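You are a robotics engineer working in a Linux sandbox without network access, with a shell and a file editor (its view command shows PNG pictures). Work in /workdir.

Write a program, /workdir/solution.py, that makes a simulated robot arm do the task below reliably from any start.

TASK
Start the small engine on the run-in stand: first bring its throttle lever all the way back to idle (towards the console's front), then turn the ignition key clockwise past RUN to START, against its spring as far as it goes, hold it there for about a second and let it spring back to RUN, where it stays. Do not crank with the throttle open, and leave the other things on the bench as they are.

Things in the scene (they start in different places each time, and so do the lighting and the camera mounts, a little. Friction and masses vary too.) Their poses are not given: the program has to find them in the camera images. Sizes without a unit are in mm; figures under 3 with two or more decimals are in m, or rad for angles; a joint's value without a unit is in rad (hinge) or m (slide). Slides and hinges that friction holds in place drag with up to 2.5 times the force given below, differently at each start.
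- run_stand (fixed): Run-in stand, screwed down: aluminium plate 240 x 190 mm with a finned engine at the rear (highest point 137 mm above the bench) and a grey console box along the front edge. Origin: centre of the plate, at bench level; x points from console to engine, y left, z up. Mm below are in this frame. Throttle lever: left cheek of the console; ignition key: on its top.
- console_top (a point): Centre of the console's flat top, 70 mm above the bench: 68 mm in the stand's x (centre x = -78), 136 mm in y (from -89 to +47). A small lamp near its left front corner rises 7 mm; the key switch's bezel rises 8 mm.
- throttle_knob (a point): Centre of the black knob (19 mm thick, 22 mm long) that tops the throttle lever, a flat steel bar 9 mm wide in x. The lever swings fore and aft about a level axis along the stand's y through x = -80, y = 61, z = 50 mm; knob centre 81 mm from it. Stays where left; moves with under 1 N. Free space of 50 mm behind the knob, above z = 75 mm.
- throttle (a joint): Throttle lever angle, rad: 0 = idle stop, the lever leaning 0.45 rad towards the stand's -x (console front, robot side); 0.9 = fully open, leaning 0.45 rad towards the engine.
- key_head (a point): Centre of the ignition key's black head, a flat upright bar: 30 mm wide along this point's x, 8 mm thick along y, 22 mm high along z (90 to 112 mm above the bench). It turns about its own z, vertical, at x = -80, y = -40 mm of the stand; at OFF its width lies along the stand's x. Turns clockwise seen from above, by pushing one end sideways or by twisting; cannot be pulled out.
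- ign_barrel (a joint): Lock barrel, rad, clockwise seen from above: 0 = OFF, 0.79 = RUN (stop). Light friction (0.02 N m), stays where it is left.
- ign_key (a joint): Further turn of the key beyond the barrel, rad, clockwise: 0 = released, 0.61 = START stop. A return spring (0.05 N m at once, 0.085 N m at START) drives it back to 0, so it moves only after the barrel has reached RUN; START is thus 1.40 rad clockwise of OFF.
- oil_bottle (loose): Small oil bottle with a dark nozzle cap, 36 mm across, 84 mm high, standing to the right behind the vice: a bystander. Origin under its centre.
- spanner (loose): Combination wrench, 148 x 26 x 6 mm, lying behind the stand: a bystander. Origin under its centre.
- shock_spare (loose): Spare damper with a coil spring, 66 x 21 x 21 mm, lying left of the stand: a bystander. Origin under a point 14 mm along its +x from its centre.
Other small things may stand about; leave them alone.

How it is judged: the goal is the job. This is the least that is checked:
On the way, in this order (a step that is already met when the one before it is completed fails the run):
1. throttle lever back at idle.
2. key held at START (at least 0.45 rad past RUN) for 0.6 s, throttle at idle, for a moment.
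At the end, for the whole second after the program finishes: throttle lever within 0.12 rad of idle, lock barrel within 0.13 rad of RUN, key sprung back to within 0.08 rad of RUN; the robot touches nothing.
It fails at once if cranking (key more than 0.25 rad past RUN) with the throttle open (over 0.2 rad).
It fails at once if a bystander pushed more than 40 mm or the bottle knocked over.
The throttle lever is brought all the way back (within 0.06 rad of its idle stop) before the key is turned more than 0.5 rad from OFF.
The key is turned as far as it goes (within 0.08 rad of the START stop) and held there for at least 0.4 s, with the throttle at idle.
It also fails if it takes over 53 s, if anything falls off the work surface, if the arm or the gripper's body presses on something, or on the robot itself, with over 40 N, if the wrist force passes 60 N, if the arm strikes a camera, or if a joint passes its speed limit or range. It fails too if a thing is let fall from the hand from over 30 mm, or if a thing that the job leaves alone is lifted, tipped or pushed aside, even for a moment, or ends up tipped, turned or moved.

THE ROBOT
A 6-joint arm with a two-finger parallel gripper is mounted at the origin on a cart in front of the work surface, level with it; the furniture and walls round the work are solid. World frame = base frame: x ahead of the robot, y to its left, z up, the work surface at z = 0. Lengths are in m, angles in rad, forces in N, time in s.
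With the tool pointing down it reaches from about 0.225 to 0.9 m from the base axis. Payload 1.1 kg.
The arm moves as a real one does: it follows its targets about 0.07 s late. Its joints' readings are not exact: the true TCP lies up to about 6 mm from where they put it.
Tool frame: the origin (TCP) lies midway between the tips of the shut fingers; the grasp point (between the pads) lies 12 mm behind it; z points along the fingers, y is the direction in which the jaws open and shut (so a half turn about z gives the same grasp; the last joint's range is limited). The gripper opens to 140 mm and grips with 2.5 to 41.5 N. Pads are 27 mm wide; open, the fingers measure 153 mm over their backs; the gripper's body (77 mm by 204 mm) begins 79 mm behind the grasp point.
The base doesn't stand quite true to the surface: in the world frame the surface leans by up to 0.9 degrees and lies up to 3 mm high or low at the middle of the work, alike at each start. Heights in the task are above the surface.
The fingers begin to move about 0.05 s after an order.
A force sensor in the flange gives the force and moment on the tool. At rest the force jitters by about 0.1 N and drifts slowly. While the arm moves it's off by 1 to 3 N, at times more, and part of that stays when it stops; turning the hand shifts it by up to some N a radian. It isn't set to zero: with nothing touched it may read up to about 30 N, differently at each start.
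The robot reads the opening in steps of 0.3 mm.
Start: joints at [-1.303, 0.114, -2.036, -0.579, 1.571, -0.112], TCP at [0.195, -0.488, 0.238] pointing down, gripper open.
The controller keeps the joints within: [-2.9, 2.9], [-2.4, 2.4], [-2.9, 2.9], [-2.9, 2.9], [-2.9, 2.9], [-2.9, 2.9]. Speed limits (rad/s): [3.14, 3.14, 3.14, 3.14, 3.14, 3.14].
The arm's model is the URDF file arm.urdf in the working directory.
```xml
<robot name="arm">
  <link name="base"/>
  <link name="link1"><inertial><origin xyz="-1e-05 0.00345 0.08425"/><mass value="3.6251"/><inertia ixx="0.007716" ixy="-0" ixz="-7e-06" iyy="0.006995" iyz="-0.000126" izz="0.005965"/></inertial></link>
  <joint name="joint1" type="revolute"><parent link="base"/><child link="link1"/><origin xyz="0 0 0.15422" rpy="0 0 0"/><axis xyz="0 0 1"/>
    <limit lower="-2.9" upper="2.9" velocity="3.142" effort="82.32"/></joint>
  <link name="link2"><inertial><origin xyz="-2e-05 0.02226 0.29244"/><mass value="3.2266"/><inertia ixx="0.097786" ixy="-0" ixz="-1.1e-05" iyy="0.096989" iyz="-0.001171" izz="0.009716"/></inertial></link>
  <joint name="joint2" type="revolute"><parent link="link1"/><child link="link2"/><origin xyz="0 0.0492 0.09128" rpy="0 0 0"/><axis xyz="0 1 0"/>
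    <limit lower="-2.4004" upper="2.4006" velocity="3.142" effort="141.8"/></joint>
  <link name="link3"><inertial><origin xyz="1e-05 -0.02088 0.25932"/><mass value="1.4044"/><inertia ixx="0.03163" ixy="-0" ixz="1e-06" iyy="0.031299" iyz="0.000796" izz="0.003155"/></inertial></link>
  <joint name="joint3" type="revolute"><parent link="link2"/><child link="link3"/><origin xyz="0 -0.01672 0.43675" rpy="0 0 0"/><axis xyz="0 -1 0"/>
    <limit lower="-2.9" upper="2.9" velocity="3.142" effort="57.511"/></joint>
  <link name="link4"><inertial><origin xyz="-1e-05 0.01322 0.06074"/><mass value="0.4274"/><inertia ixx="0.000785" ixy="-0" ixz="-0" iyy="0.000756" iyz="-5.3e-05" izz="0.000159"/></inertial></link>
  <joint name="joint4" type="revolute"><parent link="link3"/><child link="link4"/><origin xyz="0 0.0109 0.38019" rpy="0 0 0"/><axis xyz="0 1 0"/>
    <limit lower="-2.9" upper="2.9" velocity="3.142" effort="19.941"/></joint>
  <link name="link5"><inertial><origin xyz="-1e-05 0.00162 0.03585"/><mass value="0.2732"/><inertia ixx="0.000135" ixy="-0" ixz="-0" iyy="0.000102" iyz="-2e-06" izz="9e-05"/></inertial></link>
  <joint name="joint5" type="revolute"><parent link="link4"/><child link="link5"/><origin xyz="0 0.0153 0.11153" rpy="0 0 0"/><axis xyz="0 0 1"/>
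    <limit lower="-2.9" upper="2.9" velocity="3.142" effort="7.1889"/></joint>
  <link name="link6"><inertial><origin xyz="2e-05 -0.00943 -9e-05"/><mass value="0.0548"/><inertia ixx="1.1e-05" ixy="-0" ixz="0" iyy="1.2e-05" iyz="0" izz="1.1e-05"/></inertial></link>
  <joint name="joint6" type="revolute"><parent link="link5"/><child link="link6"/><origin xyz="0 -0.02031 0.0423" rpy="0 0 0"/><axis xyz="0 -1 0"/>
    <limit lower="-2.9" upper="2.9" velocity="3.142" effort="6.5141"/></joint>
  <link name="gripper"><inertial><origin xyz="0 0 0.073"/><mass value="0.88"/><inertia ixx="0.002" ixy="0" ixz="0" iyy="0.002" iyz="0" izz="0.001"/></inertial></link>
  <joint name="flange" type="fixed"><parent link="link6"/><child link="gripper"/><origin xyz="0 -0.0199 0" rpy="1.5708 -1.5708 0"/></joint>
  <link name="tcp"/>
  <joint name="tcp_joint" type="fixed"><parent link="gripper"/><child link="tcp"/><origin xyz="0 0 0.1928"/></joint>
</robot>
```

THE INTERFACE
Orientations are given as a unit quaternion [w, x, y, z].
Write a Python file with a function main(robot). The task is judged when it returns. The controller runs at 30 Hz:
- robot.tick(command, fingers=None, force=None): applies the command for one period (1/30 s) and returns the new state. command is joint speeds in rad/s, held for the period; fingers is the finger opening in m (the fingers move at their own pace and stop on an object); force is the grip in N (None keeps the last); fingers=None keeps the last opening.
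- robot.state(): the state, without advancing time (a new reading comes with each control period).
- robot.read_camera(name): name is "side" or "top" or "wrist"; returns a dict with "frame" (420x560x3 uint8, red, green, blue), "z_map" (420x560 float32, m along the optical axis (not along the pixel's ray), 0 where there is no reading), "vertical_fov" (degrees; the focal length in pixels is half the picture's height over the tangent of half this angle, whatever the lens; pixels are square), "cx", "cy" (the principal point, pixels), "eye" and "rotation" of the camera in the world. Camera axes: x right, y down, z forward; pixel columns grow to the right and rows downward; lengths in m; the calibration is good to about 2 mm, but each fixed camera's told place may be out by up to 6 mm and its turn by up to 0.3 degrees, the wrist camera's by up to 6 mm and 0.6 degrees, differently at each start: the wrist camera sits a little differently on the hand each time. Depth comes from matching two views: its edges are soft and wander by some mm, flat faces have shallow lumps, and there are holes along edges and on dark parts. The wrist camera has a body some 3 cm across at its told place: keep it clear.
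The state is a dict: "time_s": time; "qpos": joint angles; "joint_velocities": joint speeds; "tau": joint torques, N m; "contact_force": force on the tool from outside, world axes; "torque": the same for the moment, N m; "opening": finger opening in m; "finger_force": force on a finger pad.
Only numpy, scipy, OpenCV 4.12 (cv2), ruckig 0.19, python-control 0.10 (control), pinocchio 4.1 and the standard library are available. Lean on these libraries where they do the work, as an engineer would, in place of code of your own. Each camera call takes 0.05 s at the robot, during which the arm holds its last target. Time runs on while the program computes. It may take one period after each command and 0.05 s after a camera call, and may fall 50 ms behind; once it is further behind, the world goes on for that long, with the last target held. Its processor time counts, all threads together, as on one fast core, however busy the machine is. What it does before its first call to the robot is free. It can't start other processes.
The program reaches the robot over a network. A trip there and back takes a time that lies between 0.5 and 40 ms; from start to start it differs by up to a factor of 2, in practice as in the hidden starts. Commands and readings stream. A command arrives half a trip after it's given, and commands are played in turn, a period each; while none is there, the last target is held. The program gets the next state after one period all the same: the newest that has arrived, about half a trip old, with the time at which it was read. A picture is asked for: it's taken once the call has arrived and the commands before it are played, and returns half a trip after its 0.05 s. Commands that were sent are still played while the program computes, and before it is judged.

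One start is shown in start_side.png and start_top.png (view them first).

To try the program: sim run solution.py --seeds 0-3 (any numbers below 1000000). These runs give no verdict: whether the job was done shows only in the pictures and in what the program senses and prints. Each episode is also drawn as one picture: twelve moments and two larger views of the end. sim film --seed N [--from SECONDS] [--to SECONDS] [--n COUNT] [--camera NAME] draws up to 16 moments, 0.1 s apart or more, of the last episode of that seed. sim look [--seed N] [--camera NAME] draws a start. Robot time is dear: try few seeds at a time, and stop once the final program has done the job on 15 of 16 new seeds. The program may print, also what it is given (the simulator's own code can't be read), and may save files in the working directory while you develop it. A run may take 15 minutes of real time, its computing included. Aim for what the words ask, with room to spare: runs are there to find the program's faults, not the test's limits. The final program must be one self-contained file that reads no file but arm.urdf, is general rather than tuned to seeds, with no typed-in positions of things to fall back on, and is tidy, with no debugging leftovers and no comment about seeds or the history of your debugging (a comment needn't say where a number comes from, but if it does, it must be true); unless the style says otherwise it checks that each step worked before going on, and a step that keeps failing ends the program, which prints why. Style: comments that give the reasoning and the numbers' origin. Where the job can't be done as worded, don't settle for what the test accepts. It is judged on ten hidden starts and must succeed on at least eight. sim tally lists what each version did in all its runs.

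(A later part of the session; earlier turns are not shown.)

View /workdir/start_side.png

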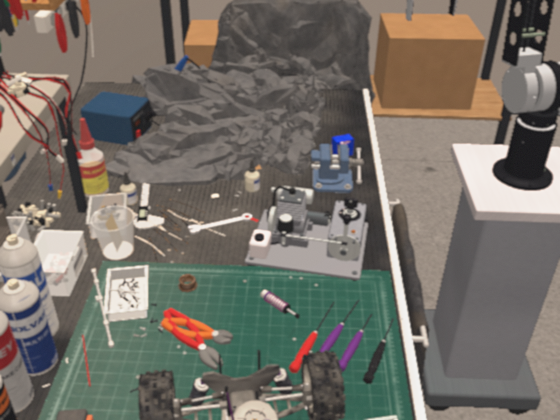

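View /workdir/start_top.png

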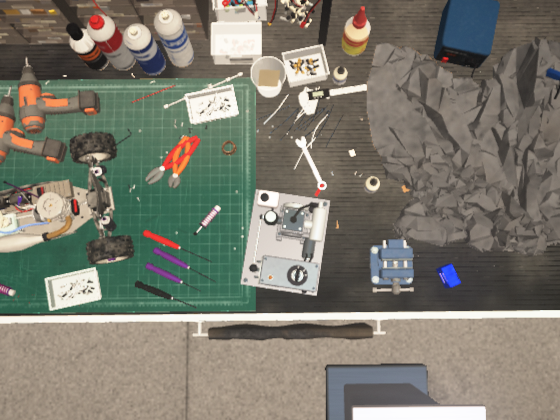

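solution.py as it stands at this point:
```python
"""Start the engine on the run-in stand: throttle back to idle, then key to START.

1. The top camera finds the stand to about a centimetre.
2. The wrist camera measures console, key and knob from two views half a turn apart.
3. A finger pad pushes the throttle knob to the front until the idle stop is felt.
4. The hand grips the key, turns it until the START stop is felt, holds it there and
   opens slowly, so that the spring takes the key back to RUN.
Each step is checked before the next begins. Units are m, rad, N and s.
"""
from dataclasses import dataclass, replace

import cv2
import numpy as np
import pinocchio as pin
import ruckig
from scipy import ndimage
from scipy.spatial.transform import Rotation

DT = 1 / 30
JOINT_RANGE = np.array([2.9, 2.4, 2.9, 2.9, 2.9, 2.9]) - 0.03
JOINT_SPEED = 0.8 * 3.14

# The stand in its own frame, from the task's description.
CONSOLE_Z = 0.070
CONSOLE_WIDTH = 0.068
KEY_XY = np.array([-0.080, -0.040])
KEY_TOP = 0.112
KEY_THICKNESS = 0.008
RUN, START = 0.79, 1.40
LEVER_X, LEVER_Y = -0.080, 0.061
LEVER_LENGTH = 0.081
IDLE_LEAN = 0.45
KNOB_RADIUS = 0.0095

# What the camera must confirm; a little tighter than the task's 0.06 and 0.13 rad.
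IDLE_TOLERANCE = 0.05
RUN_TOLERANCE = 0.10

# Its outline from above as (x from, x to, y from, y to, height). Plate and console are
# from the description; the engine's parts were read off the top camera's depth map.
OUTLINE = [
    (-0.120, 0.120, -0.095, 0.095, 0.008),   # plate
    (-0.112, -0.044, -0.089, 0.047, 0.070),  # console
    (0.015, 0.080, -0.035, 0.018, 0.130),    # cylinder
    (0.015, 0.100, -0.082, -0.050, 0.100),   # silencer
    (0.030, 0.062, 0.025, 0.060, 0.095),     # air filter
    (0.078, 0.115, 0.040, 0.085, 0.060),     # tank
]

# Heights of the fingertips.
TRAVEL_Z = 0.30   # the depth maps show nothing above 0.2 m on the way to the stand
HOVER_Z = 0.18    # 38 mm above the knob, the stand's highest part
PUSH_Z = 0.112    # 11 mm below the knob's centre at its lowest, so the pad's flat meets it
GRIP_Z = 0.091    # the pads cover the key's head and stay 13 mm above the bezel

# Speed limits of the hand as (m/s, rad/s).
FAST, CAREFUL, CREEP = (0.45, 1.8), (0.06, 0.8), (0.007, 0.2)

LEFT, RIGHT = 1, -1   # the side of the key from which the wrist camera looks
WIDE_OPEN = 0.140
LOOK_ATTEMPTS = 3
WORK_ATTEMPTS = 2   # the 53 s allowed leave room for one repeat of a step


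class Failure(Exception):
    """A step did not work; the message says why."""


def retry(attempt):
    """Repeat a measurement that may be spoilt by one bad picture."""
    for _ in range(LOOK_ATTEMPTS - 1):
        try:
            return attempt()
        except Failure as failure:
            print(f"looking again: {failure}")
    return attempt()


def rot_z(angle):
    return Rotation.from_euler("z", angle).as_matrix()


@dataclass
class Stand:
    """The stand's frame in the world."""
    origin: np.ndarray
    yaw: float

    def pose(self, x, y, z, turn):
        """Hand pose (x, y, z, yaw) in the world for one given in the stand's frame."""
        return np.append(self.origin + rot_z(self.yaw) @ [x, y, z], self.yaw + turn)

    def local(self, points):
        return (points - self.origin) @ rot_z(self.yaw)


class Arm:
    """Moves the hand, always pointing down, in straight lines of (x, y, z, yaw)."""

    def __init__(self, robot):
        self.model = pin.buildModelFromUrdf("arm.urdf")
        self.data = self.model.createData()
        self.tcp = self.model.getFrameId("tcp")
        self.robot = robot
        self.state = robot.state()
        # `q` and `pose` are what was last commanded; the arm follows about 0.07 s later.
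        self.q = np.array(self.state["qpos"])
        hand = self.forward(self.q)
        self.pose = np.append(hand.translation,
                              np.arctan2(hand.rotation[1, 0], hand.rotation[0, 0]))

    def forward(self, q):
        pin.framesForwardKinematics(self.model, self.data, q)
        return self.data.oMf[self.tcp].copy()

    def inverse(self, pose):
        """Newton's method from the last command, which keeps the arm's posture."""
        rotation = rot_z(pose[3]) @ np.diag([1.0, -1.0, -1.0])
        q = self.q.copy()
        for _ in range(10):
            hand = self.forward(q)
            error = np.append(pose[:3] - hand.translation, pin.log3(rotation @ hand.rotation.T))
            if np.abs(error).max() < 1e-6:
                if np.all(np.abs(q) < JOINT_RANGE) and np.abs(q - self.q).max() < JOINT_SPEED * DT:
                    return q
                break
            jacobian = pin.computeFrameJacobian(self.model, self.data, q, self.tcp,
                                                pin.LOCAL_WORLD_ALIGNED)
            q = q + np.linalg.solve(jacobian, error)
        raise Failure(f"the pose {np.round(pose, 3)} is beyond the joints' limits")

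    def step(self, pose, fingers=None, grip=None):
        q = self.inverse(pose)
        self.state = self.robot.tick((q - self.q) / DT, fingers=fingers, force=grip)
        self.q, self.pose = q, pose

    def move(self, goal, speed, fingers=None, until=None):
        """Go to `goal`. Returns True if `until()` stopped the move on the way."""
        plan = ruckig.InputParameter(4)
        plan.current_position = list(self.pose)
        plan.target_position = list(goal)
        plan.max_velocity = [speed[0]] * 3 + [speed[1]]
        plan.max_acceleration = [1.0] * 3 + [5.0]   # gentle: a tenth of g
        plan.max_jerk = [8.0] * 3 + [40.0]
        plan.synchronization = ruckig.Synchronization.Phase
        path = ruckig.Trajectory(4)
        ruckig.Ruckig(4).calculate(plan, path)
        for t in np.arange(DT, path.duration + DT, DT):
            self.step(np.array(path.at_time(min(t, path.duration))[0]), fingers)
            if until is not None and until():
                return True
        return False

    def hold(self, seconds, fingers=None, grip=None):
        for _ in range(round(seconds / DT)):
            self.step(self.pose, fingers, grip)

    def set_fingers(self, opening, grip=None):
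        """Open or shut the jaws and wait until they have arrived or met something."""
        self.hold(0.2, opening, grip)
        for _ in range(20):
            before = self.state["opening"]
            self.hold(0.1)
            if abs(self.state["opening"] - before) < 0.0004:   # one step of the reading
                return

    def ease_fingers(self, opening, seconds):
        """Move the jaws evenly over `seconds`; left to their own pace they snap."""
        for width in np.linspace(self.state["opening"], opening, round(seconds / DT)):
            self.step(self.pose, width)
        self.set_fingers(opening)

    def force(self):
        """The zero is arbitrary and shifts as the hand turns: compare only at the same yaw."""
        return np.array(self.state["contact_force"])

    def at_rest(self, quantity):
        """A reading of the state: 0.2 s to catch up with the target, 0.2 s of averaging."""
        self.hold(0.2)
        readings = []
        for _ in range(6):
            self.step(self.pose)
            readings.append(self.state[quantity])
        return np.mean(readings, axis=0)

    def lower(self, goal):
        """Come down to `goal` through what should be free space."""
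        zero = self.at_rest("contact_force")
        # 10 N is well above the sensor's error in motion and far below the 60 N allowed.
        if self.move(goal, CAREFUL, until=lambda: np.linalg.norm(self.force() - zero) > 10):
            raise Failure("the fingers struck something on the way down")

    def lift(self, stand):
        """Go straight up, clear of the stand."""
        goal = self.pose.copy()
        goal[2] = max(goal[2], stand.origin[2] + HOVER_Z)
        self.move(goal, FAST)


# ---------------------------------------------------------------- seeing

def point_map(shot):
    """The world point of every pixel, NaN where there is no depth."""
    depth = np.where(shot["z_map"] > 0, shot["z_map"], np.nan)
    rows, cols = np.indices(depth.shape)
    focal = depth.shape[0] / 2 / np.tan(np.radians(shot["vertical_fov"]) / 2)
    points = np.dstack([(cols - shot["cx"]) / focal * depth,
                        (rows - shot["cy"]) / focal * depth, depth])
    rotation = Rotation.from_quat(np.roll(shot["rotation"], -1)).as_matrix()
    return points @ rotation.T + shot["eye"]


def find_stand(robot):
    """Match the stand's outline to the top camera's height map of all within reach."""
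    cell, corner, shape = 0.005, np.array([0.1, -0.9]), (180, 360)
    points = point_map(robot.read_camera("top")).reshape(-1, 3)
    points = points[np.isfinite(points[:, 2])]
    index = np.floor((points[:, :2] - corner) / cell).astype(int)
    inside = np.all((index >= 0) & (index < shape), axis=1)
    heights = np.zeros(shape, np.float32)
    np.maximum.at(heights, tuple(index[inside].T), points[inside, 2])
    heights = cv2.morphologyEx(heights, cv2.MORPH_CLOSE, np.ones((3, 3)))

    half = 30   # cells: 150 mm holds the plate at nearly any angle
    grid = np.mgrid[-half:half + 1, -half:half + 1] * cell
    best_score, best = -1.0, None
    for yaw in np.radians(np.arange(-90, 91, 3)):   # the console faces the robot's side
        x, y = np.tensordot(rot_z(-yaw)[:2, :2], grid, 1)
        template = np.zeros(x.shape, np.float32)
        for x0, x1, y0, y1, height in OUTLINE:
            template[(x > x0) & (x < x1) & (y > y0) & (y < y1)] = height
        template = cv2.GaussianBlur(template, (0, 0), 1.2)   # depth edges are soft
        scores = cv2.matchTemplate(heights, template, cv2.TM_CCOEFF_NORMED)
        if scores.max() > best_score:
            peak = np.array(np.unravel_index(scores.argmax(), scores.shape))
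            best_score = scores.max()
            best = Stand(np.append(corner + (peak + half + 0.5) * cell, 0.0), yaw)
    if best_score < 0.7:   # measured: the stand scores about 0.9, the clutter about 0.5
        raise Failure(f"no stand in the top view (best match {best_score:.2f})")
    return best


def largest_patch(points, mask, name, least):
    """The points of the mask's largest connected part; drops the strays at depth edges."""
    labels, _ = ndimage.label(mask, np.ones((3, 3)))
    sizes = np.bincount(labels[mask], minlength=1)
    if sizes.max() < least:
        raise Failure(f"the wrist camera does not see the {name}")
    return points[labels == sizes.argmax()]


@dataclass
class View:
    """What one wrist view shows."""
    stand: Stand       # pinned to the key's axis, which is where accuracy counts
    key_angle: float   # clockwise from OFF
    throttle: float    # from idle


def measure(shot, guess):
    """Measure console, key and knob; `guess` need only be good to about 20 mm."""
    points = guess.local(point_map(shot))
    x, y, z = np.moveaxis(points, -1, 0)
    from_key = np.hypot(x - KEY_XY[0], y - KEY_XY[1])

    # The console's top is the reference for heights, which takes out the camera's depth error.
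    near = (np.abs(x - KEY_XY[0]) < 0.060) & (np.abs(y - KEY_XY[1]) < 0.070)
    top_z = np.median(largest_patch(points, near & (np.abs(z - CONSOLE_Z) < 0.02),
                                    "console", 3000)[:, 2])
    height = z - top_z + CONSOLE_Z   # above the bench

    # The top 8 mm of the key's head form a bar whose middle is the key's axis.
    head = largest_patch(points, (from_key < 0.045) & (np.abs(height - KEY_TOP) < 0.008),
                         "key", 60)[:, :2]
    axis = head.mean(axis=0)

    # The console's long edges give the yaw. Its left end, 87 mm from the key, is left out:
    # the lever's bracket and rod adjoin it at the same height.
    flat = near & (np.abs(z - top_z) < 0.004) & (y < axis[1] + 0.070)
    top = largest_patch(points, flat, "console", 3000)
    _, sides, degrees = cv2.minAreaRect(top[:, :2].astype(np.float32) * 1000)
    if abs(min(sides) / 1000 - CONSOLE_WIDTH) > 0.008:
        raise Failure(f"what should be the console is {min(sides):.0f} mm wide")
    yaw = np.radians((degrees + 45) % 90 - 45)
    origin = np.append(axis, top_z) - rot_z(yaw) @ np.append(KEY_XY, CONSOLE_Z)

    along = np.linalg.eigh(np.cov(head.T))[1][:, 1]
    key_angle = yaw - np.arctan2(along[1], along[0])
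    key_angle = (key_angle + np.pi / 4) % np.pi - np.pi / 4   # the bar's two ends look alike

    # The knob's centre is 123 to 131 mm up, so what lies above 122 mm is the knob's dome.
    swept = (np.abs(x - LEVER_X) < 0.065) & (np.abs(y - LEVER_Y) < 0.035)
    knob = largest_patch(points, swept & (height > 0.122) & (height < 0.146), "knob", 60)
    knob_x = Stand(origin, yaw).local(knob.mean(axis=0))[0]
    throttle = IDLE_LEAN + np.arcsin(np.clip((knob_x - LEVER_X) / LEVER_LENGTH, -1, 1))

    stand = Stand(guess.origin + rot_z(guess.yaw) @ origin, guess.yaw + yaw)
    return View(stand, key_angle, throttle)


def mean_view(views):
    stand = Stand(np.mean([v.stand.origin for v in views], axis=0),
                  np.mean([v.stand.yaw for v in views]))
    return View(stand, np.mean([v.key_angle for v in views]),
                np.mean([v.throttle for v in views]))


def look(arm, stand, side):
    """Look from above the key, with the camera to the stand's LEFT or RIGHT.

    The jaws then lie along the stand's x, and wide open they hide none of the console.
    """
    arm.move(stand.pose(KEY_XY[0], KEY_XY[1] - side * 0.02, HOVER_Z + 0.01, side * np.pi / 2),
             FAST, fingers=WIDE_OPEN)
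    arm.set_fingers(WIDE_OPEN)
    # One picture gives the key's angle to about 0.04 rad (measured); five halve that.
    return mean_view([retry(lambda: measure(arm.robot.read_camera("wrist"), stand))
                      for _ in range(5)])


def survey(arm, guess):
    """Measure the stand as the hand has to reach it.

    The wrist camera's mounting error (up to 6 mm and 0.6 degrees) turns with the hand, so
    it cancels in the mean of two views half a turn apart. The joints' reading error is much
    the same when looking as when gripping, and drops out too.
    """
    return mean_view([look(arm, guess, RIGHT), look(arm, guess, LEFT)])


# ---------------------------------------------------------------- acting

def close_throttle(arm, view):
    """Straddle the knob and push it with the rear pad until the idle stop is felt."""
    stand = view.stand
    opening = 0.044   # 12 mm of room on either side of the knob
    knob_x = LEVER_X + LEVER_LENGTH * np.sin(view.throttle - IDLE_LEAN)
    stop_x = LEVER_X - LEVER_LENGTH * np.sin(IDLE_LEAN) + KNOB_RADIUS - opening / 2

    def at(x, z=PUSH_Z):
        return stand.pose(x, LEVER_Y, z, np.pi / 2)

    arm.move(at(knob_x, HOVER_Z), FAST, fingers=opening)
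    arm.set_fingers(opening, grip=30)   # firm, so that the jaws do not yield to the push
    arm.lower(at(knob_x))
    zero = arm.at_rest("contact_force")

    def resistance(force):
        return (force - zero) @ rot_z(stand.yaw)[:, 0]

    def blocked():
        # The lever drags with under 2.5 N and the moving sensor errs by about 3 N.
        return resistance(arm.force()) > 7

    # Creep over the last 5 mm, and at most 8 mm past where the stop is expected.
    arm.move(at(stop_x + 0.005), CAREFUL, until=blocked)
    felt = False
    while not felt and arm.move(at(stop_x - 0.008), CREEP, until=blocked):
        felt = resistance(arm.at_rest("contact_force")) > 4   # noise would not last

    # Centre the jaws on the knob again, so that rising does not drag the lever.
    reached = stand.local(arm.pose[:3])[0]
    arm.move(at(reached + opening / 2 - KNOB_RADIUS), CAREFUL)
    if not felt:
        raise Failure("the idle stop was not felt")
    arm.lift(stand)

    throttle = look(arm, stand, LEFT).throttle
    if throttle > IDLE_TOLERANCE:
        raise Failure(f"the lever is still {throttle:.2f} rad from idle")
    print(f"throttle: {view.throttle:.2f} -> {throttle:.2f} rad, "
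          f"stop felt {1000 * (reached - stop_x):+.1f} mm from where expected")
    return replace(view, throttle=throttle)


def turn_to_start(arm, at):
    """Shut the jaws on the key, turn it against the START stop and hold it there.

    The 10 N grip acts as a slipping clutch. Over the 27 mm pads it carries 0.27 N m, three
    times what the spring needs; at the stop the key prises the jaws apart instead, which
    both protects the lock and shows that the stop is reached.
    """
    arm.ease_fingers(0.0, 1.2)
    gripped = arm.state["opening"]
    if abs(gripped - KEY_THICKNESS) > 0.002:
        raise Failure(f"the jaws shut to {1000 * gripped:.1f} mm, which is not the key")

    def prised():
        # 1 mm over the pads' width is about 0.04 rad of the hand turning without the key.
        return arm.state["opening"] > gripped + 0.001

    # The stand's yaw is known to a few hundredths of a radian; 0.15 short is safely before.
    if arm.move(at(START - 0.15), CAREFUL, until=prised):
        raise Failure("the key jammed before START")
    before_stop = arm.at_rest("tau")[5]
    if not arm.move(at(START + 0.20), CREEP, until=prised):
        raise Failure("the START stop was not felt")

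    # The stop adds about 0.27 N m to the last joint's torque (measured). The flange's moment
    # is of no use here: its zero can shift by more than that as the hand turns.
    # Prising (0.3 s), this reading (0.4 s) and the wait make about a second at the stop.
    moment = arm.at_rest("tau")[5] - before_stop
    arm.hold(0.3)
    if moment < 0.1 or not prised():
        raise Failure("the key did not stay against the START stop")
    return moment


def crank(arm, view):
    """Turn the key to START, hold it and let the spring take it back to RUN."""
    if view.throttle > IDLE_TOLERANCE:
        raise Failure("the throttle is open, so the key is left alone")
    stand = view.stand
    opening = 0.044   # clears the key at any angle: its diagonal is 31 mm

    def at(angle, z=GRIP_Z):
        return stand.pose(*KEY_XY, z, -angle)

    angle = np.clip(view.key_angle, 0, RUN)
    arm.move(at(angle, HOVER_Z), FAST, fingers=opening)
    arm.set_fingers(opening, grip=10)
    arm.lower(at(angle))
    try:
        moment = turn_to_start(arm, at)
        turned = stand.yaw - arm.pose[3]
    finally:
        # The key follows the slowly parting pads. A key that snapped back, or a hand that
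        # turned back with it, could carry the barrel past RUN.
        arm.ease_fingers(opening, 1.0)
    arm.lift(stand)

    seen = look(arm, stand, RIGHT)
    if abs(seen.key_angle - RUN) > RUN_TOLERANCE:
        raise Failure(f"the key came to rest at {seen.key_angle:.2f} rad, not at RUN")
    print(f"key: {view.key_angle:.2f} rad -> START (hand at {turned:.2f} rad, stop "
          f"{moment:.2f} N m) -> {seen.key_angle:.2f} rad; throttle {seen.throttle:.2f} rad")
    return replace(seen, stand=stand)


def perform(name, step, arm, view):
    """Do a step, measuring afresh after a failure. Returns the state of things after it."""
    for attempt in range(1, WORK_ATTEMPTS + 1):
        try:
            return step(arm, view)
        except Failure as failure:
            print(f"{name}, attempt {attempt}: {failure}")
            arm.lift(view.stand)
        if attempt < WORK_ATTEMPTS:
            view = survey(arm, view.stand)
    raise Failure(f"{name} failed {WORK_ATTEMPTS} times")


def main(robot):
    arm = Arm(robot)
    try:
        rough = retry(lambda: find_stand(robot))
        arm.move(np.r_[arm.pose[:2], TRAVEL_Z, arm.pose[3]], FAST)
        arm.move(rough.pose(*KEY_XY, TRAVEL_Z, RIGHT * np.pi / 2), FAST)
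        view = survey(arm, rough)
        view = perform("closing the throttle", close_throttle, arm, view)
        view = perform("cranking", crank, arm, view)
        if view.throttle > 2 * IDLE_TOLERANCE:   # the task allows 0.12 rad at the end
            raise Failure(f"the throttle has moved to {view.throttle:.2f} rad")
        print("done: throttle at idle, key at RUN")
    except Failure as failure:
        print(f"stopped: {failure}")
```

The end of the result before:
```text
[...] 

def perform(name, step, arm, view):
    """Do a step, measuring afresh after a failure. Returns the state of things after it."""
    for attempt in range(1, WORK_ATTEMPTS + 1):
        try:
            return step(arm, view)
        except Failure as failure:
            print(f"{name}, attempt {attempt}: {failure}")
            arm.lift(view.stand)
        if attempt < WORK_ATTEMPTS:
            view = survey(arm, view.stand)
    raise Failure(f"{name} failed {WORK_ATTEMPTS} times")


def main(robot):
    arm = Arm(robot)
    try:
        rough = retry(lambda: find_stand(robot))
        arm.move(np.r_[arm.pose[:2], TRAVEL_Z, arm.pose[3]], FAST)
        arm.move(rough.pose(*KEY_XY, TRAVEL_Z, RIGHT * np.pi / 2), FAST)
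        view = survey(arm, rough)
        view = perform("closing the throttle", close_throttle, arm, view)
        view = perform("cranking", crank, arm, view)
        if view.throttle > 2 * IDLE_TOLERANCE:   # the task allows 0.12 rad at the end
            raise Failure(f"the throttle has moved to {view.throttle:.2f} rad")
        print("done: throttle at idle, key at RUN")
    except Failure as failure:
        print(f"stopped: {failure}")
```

```bash
cd /workdir; python3 - <<'E'
s=open('solution.py').read()
def rep(a,b):
    global s
    assert s.count(a)==1,a
    s=s.replace(a,b)
tol='''# What the camera must confirm; a little tighter than the task's 0.06 and 0.13 rad.
IDLE_TOLERANCE = 0.05
RUN_TOLERANCE = 0.10

'''
rep(tol,'');rep('# Heights of the fingertips.\n',tol+'# Heights of the fingertips.\n')
rep('''Plate and console are
# from the description; the engine's parts were read off the top camera's depth map.''','''The plate's outline and
# the console are from the description; the rest was read off the top camera's depth map.''')
rep('''    def prised():
        # 1 mm over the pads' width is about 0.04 rad of the hand turning without the key.
        return arm.state["opening"] > gripped + 0.001
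''','''    def prised(by=0.001):
        # 1 mm over the pads' width is about 0.04 rad of the hand turning without the key.
        return arm.state["opening"] > gripped + by
''')
rep('''    if moment < 0.1 or not prised():
''','''    if moment < 0.1 or not prised(by=0.0005):   # the reading may settle by a 0.3 mm step
''')
rep('''JOINT_RANGE = np.array([2.9, 2.4, 2.9, 2.9, 2.9, 2.9]) - 0.03
''','''# The arm's limits, less a margin.
JOINT_RANGE = np.array([2.9, 2.4, 2.9, 2.9, 2.9, 2.9]) - 0.03
''')
rep('DT = 1 / 30\n','DT = 1 / 30\n\n')
open('solution.py','w').write(s)
E
cat solution.py > dev/f1.py; cat >> dev/f1.py <<'E'
_ct=close_throttle;_n=[0]
def close_throttle(arm,view):
    _n[0]+=1
    if _n[0]==1: view=replace(view,stand=Stand(view.stand.origin+rot_z(view.stand.yaw)@[0,.03,0],view.stand.yaw))
    return _ct(arm,view)
E
cat solution.py > dev/f2.py; cat >> dev/f2.py <<'E'
_cr=crank;_n=[0]
def crank(arm,view):
    global RUN_TOLERANCE
    _n[0]+=1
    RUN_TOLERANCE=-1 if _n[0]==1 else .1
    return _cr(arm,view)
E
sim run dev/f1.py --seeds 6; sim run dev/f2.py --seeds 7
```

```text
seed 6: ran (41.9 s, 0.06 s of it while the program computed)
  peaks (forces smoothed over 0.04 s; joint_speed as a share of its limit): {'wrist_N': 11.44, 'joint_speed': 0.58}
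  printed:
    closing the throttle, attempt 1: the idle stop was not felt
    throttle: 0.43 -> -0.01 rad, stop felt -3.6 mm from where expected
    key: 0.05 rad -> START (hand at 1.48 rad, stop 0.28 N m) -> 0.84 rad; throttle -0.01 rad
    done: throttle at idle, key at RUN
seed 6 drawn, picture: /workdir/pics/film_14_6.png
1 run
seed 7: ran (44.64 s)
  peaks (forces smoothed over 0.04 s; joint_speed as a share of its limit): {'wrist_N': 10.8, 'joint_speed': 0.58}
  printed:
    throttle: 0.55 -> -0.00 rad, stop felt -2.1 mm from where expected
    cranking, attempt 1: the key came to rest at 0.79 rad, not at RUN
    key: 0.79 rad -> START (hand at 1.49 rad, stop 0.28 N m) -> 0.80 rad; throttle 0.00 rad
    done: throttle at idle, key at RUN
seed 7 drawn, picture: /workdir/pics/film_15_7.png
1 run
```

```bash
cd /workdir; sim run solution.py --seeds 100-107
```

```text
seed 100: ran (29.8 s)
  peaks (forces smoothed over 0.04 s; joint_speed as a share of its limit): {'wrist_N': 11.52, 'joint_speed': 0.58}
  printed:
    throttle: 0.86 -> -0.01 rad, stop felt -4.8 mm from where expected
    key: 0.06 rad -> START (hand at 1.47 rad, stop 0.26 N m) -> 0.77 rad; throttle -0.01 rad
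    done: throttle at idle, key at RUN
seed 101: ran (29.21 s, 0.05 s of it while the program computed)
  peaks (forces smoothed over 0.04 s; joint_speed as a share of its limit): {'wrist_N': 11.73, 'joint_speed': 0.58}
  printed:
    throttle: 0.40 -> -0.01 rad, stop felt -3.2 mm from where expected
    key: -0.02 rad -> START (hand at 1.48 rad, stop 0.27 N m) -> 0.83 rad; throttle -0.02 rad
    done: throttle at idle, key at RUN
seed 102: ran (29.47 s)
  peaks (forces smoothed over 0.04 s; joint_speed as a share of its limit): {'wrist_N': 14.47, 'joint_speed': 0.58}
  printed:
    throttle: 0.80 -> -0.00 rad, stop felt -2.1 mm from where expected
    key: 0.09 rad -> START (hand at 1.49 rad, stop 0.25 N m) -> 0.79 rad; throttle 0.00 rad
    done: throttle at idle, key at RUN
seed 103: ran (29.52 s)
  peaks (forces smoothed over 0.04 s; joint_speed as a share of its limit): {'wrist_N': 11.7, 'joint_speed': 0.59}
  printed:
    throttle: 0.81 -> -0.01 rad, stop felt -3.8 mm from where expected
    key: 0.01 rad -> START (hand at 1.48 rad, stop 0.26 N m) -> 0.81 rad; throttle -0.02 rad
    done: throttle at idle, key at RUN
seed 104: ran (29.4 s)
  peaks (forces smoothed over 0.04 s; joint_speed as a share of its limit): {'wrist_N': 11.24, 'joint_speed': 0.58}
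  printed:
    throttle: 0.59 -> -0.01 rad, stop felt -3.5 mm from where expected
    key: 0.05 rad -> START (hand at 1.48 rad, stop 0.27 N m) -> 0.78 rad; throttle -0.01 rad
    done: throttle at idle, key at RUN
seed 105: ran (29.08 s)
  peaks (forces smoothed over 0.04 s; joint_speed as a share of its limit): {'wrist_N': 14.6, 'joint_speed': 0.59}
  printed:
    throttle: 0.49 -> -0.00 rad, stop felt -3.3 mm from where expected
    key: 0.00 rad -> START (hand at 1.49 rad, stop 0.27 N m) -> 0.79 rad; throttle -0.01 rad
    done: throttle at idle, key at RUN
seed 106: ran (29.19 s)
  peaks (forces smoothed over 0.04 s; joint_speed as a share of its limit): {'wrist_N': 13.18, 'joint_speed': 0.58}
  printed:
    throttle: 0.44 -> 0.01 rad, stop felt -3.9 mm from where expected
    key: 0.00 rad -> START (hand at 1.48 rad, stop 0.22 N m) -> 0.81 rad; throttle -0.01 rad
    done: throttle at idle, key at RUN
seed 107: ran (29.41 s)
  peaks (forces smoothed over 0.04 s; joint_speed as a share of its limit): {'wrist_N': 12.77, 'joint_speed': 0.58}
  printed:
    throttle: 0.64 -> 0.02 rad, stop felt -3.0 mm from where expected
    key: 0.01 rad -> START (hand at 1.49 rad, stop 0.26 N m) -> 0.82 rad; throttle -0.01 rad
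    done: throttle at idle, key at RUN
seed 100 drawn, picture: /workdir/pics/film_23_100.png
seed 101 drawn, picture: /workdir/pics/film_23_101.png
seed 102 drawn, picture: /workdir/pics/film_23_102.png
seed 103 drawn, picture: /workdir/pics/film_23_103.png
seed 104 drawn, picture: /workdir/pics/film_23_104.png
seed 105 drawn, picture: /workdir/pics/film_23_105.png
seed 106 drawn, picture: /workdir/pics/film_23_106.png
seed 107 drawn, picture: /workdir/pics/film_23_107.png
8 run
```

```bash
cd /workdir; sim run solution.py --seeds 108-115 | grep -v drawn; sim tally; python3 - <<'E'
import cv2,glob,numpy as np
fs=[glob.glob(f'pics/film_*_{s}.png')[0] for s in range(100,116)]
ims=[cv2.imread(f) for f in fs]
w=[cv2.resize(i[675:1075,0:600],(480,320)) for i in ims];t=[cv2.resize(i[700:1030,730:1130],(480,396)) for i in ims]
for n,l in(('m.png',w),('m2.png',t)): cv2.imwrite(n,cv2.convertScaleAbs(np.vstack([np.hstack(l[i:i+4]) for i in range(0,16,4)]),alpha=1.5))
E
```

View /workdir/m.png

View /workdir/m2.png

```text
seed 108: ran (29.46 s)
  peaks (forces smoothed over 0.04 s; joint_speed as a share of its limit): {'wrist_N': 10.22, 'joint_speed': 0.58}
  printed:
    throttle: 0.51 -> -0.00 rad, stop felt -5.1 mm from where expected
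    key: 0.04 rad -> START (hand at 1.47 rad, stop 0.26 N m) -> 0.79 rad; throttle -0.02 rad
    done: throttle at idle, key at RUN
seed 109: ran (29.71 s)
  peaks (forces smoothed over 0.04 s; joint_speed as a share of its limit): {'wrist_N': 12.5, 'joint_speed': 0.58}
  printed:
    throttle: 0.69 -> -0.01 rad, stop felt -4.4 mm from where expected
    key: 0.01 rad -> START (hand at 1.47 rad, stop 0.28 N m) -> 0.79 rad; throttle 0.00 rad
    done: throttle at idle, key at RUN
seed 110: ran (29.34 s, 0.08 s of it while the program computed)
  peaks (forces smoothed over 0.04 s; joint_speed as a share of its limit): {'wrist_N': 10.67, 'joint_speed': 0.58}
  printed:
    throttle: 0.50 -> -0.01 rad, stop felt -4.1 mm from where expected
    key: 0.07 rad -> START (hand at 1.48 rad, stop 0.27 N m) -> 0.76 rad; throttle 0.00 rad
    done: throttle at idle, key at RUN
seed 111: ran (29.53 s)
  peaks (forces smoothed over 0.04 s; joint_speed as a share of its limit): {'wrist_N': 12.69, 'joint_speed': 0.59}
  printed:
    throttle: 0.75 -> -0.01 rad, stop felt -3.7 mm from where expected
    key: 0.01 rad -> START (hand at 1.48 rad, stop 0.26 N m) -> 0.80 rad; throttle -0.01 rad
    done: throttle at idle, key at RUN
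seed 112: ran (29.48 s)
  peaks (forces smoothed over 0.04 s; joint_speed as a share of its limit): {'wrist_N': 11.05, 'joint_speed': 0.58}
  printed:
    throttle: 0.76 -> -0.00 rad, stop felt -3.1 mm from where expected
    key: -0.01 rad -> START (hand at 1.48 rad, stop 0.29 N m) -> 0.76 rad; throttle -0.01 rad
    done: throttle at idle, key at RUN
seed 113: ran (29.65 s)
  peaks (forces smoothed over 0.04 s; joint_speed as a share of its limit): {'wrist_N': 13.44, 'joint_speed': 0.58}
  printed:
    throttle: 0.75 -> -0.03 rad, stop felt -5.0 mm from where expected
    key: 0.00 rad -> START (hand at 1.47 rad, stop 0.26 N m) -> 0.76 rad; throttle 0.00 rad
    done: throttle at idle, key at RUN
seed 114: ran (29.82 s, 0.07 s of it while the program computed)
  peaks (forces smoothed over 0.04 s; joint_speed as a share of its limit): {'wrist_N': 13.04, 'joint_speed': 0.58}
  printed:
    throttle: 0.73 -> -0.01 rad, stop felt -4.1 mm from where expected
    key: 0.03 rad -> START (hand at 1.48 rad, stop 0.29 N m) -> 0.78 rad; throttle -0.00 rad
    done: throttle at idle, key at RUN
seed 115: ran (29.22 s)
  peaks (forces smoothed over 0.04 s; joint_speed as a share of its limit): {'wrist_N': 8.68, 'joint_speed': 0.58}
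  printed:
    throttle: 0.48 -> 0.01 rad, stop felt -4.0 mm from where expected
    key: 0.08 rad -> START (hand at 1.48 rad, stop 0.27 N m) -> 0.85 rad; throttle 0.00 rad
    done: throttle at idle, key at RUN
8 run
version 1, dev/grab.py: 4 runs, on seeds 0-3; peak wrist force 0 N, highest fall 0 mm, largest shift of a thing to be left alone 0 mm
version 2, dev/look.py: 3 runs, on seeds 0-2; peak wrist force 1 N, highest fall 0 mm, largest shift of a thing to be left alone 0 mm
version 3, dev/logged.py: 2 runs, on seeds 0-1; peak wrist force 13 N, highest fall 0 mm, largest shift of a thing to be left alone 0 mm
version 4, dev/logged.py: 4 runs, on seeds 2-5; peak wrist force 12 N, highest fall 0 mm, largest shift of a thing to be left alone 0 mm
version 5, dev/f1.py: 1 runs, on seeds 6; peak wrist force 11 N, highest fall 0 mm, largest shift of a thing to be left alone 0 mm
version 6, dev/f2.py: 1 runs, on seeds 7; peak wrist force 11 N, highest fall 0 mm, largest shift of a thing to be left alone 0 mm
version 7, solution.py as it stands: 16 runs, on seeds 100-115; peak wrist force 15 N, highest fall 0 mm, largest shift of a thing to be left alone 0 mm
```

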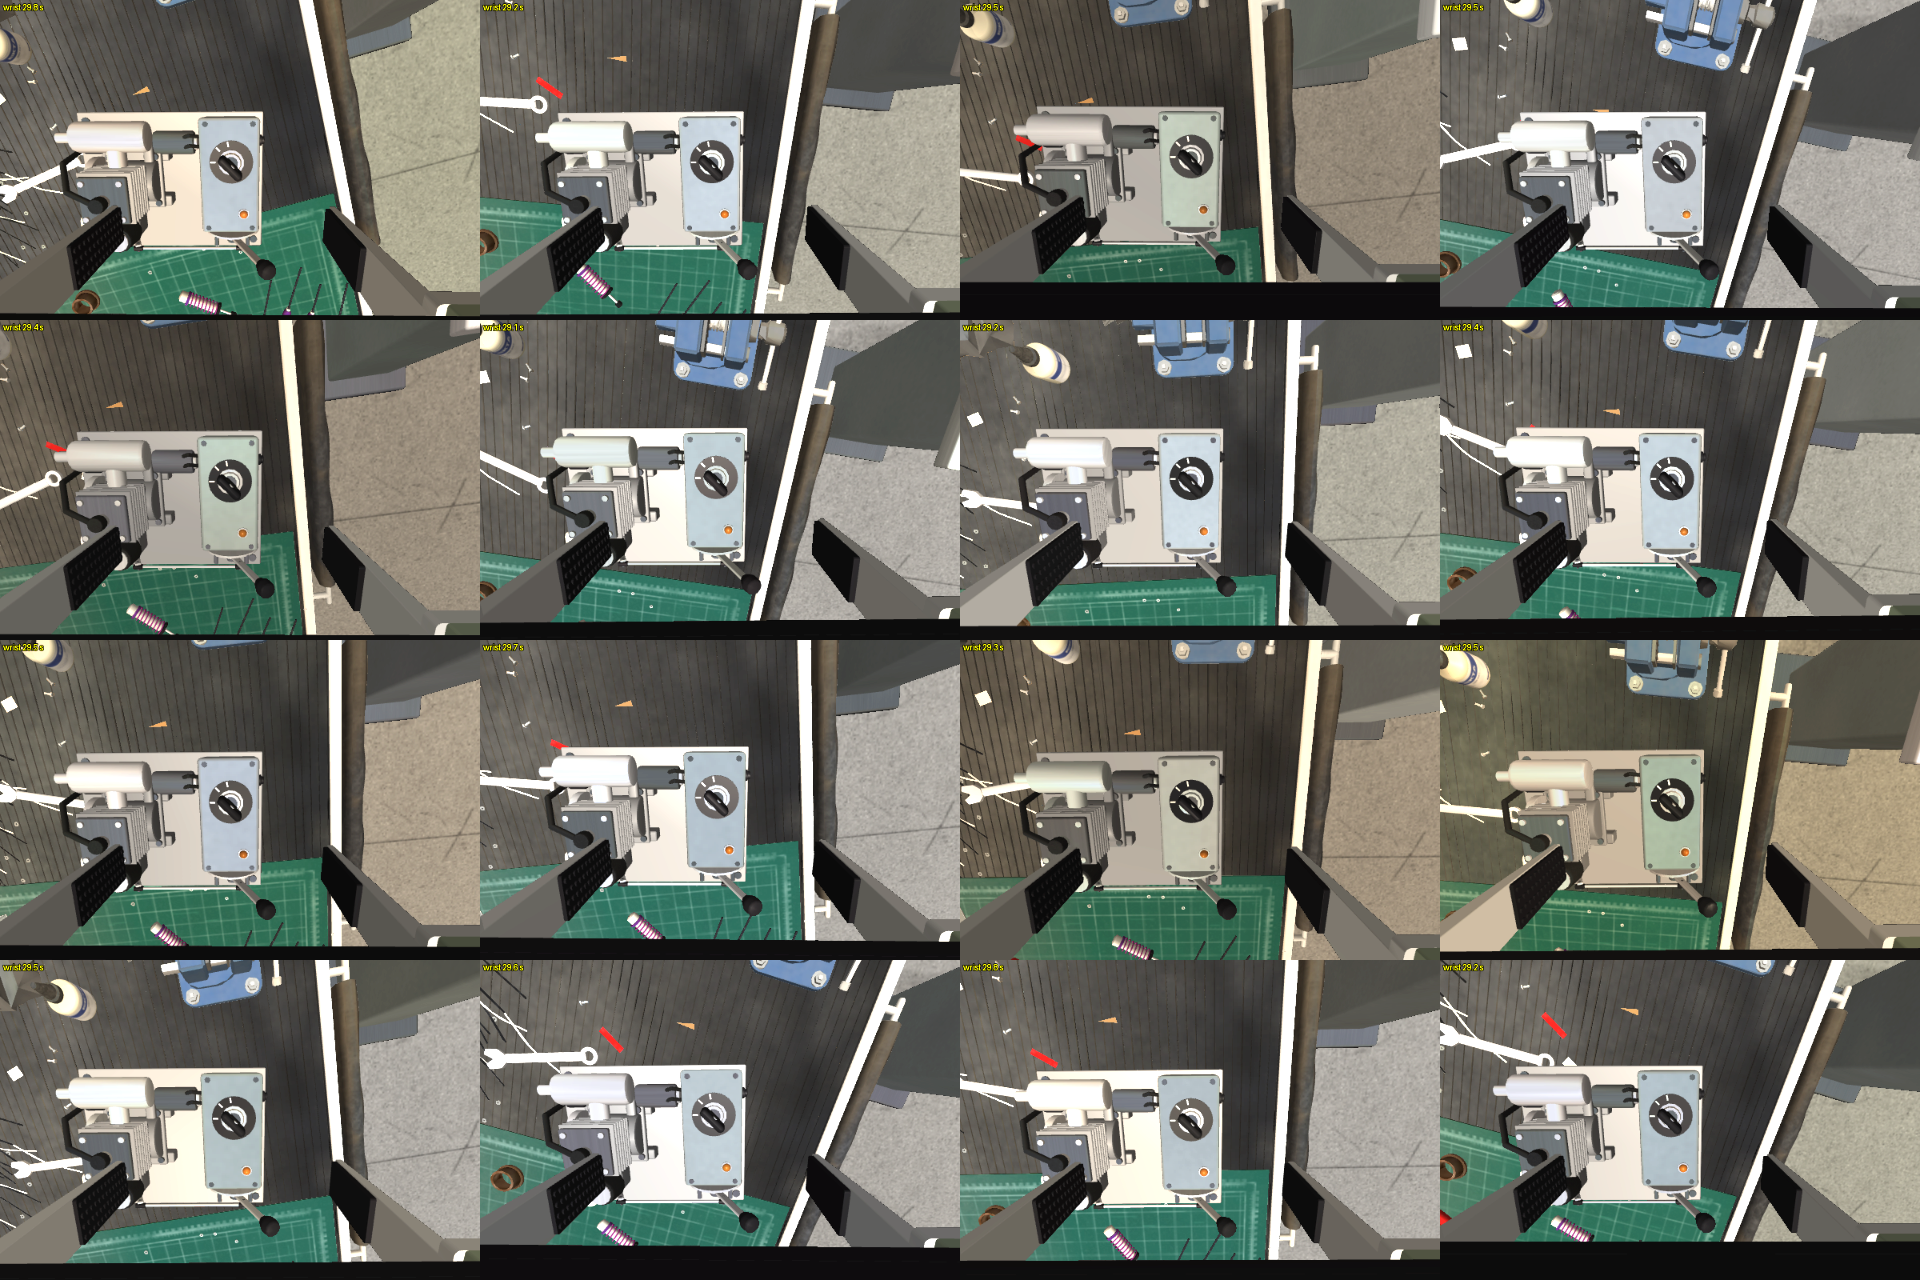

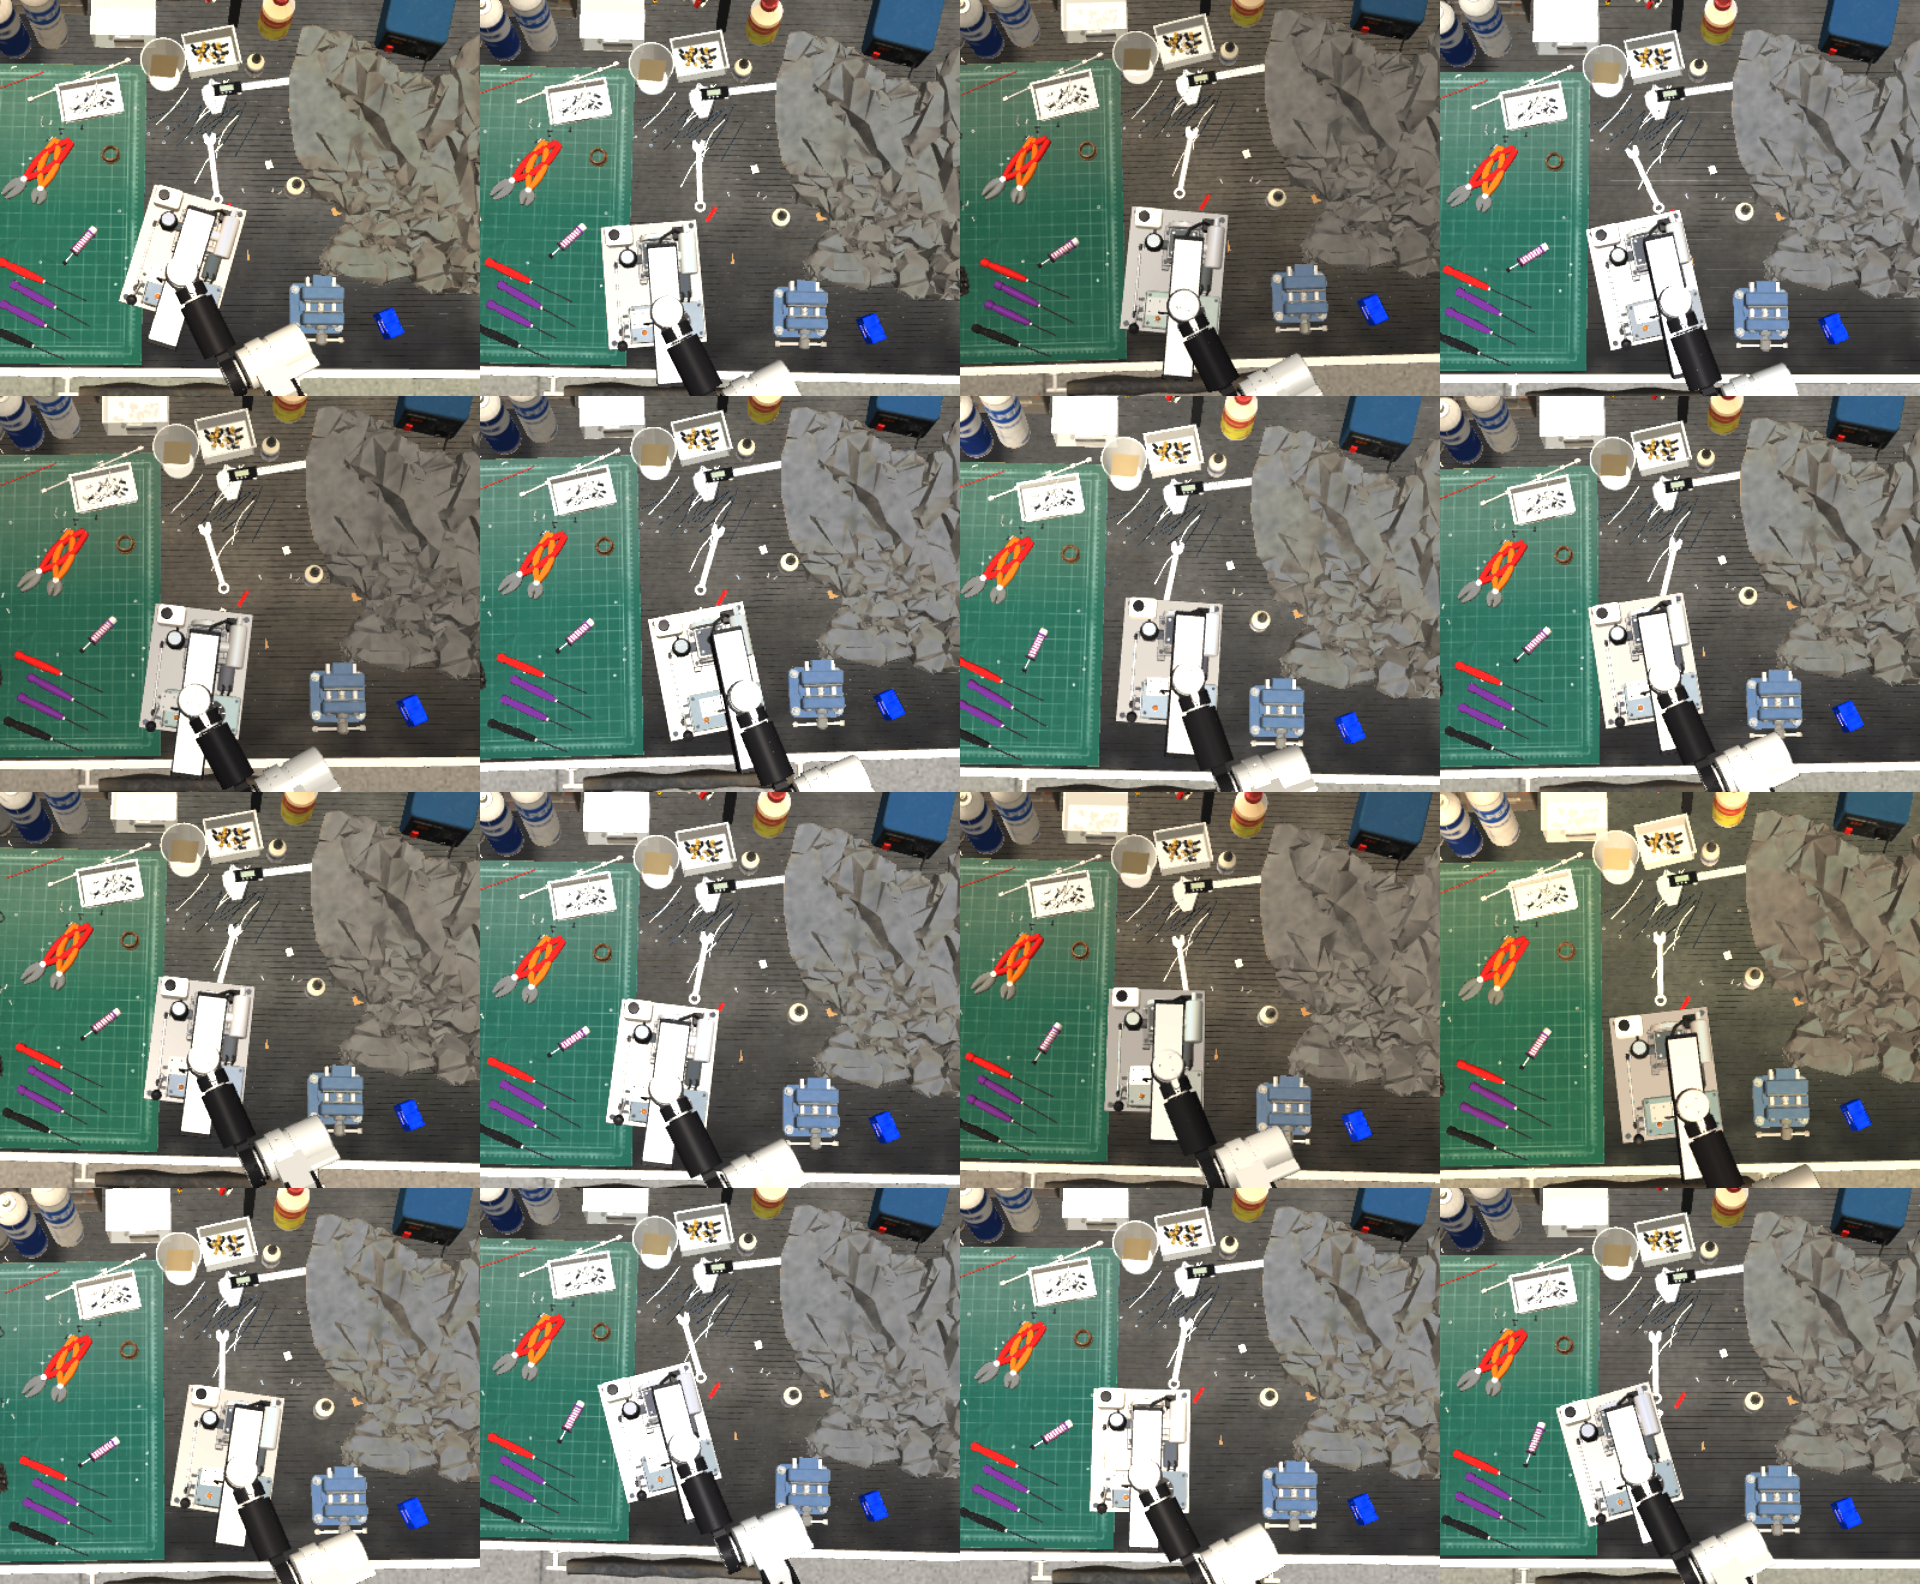

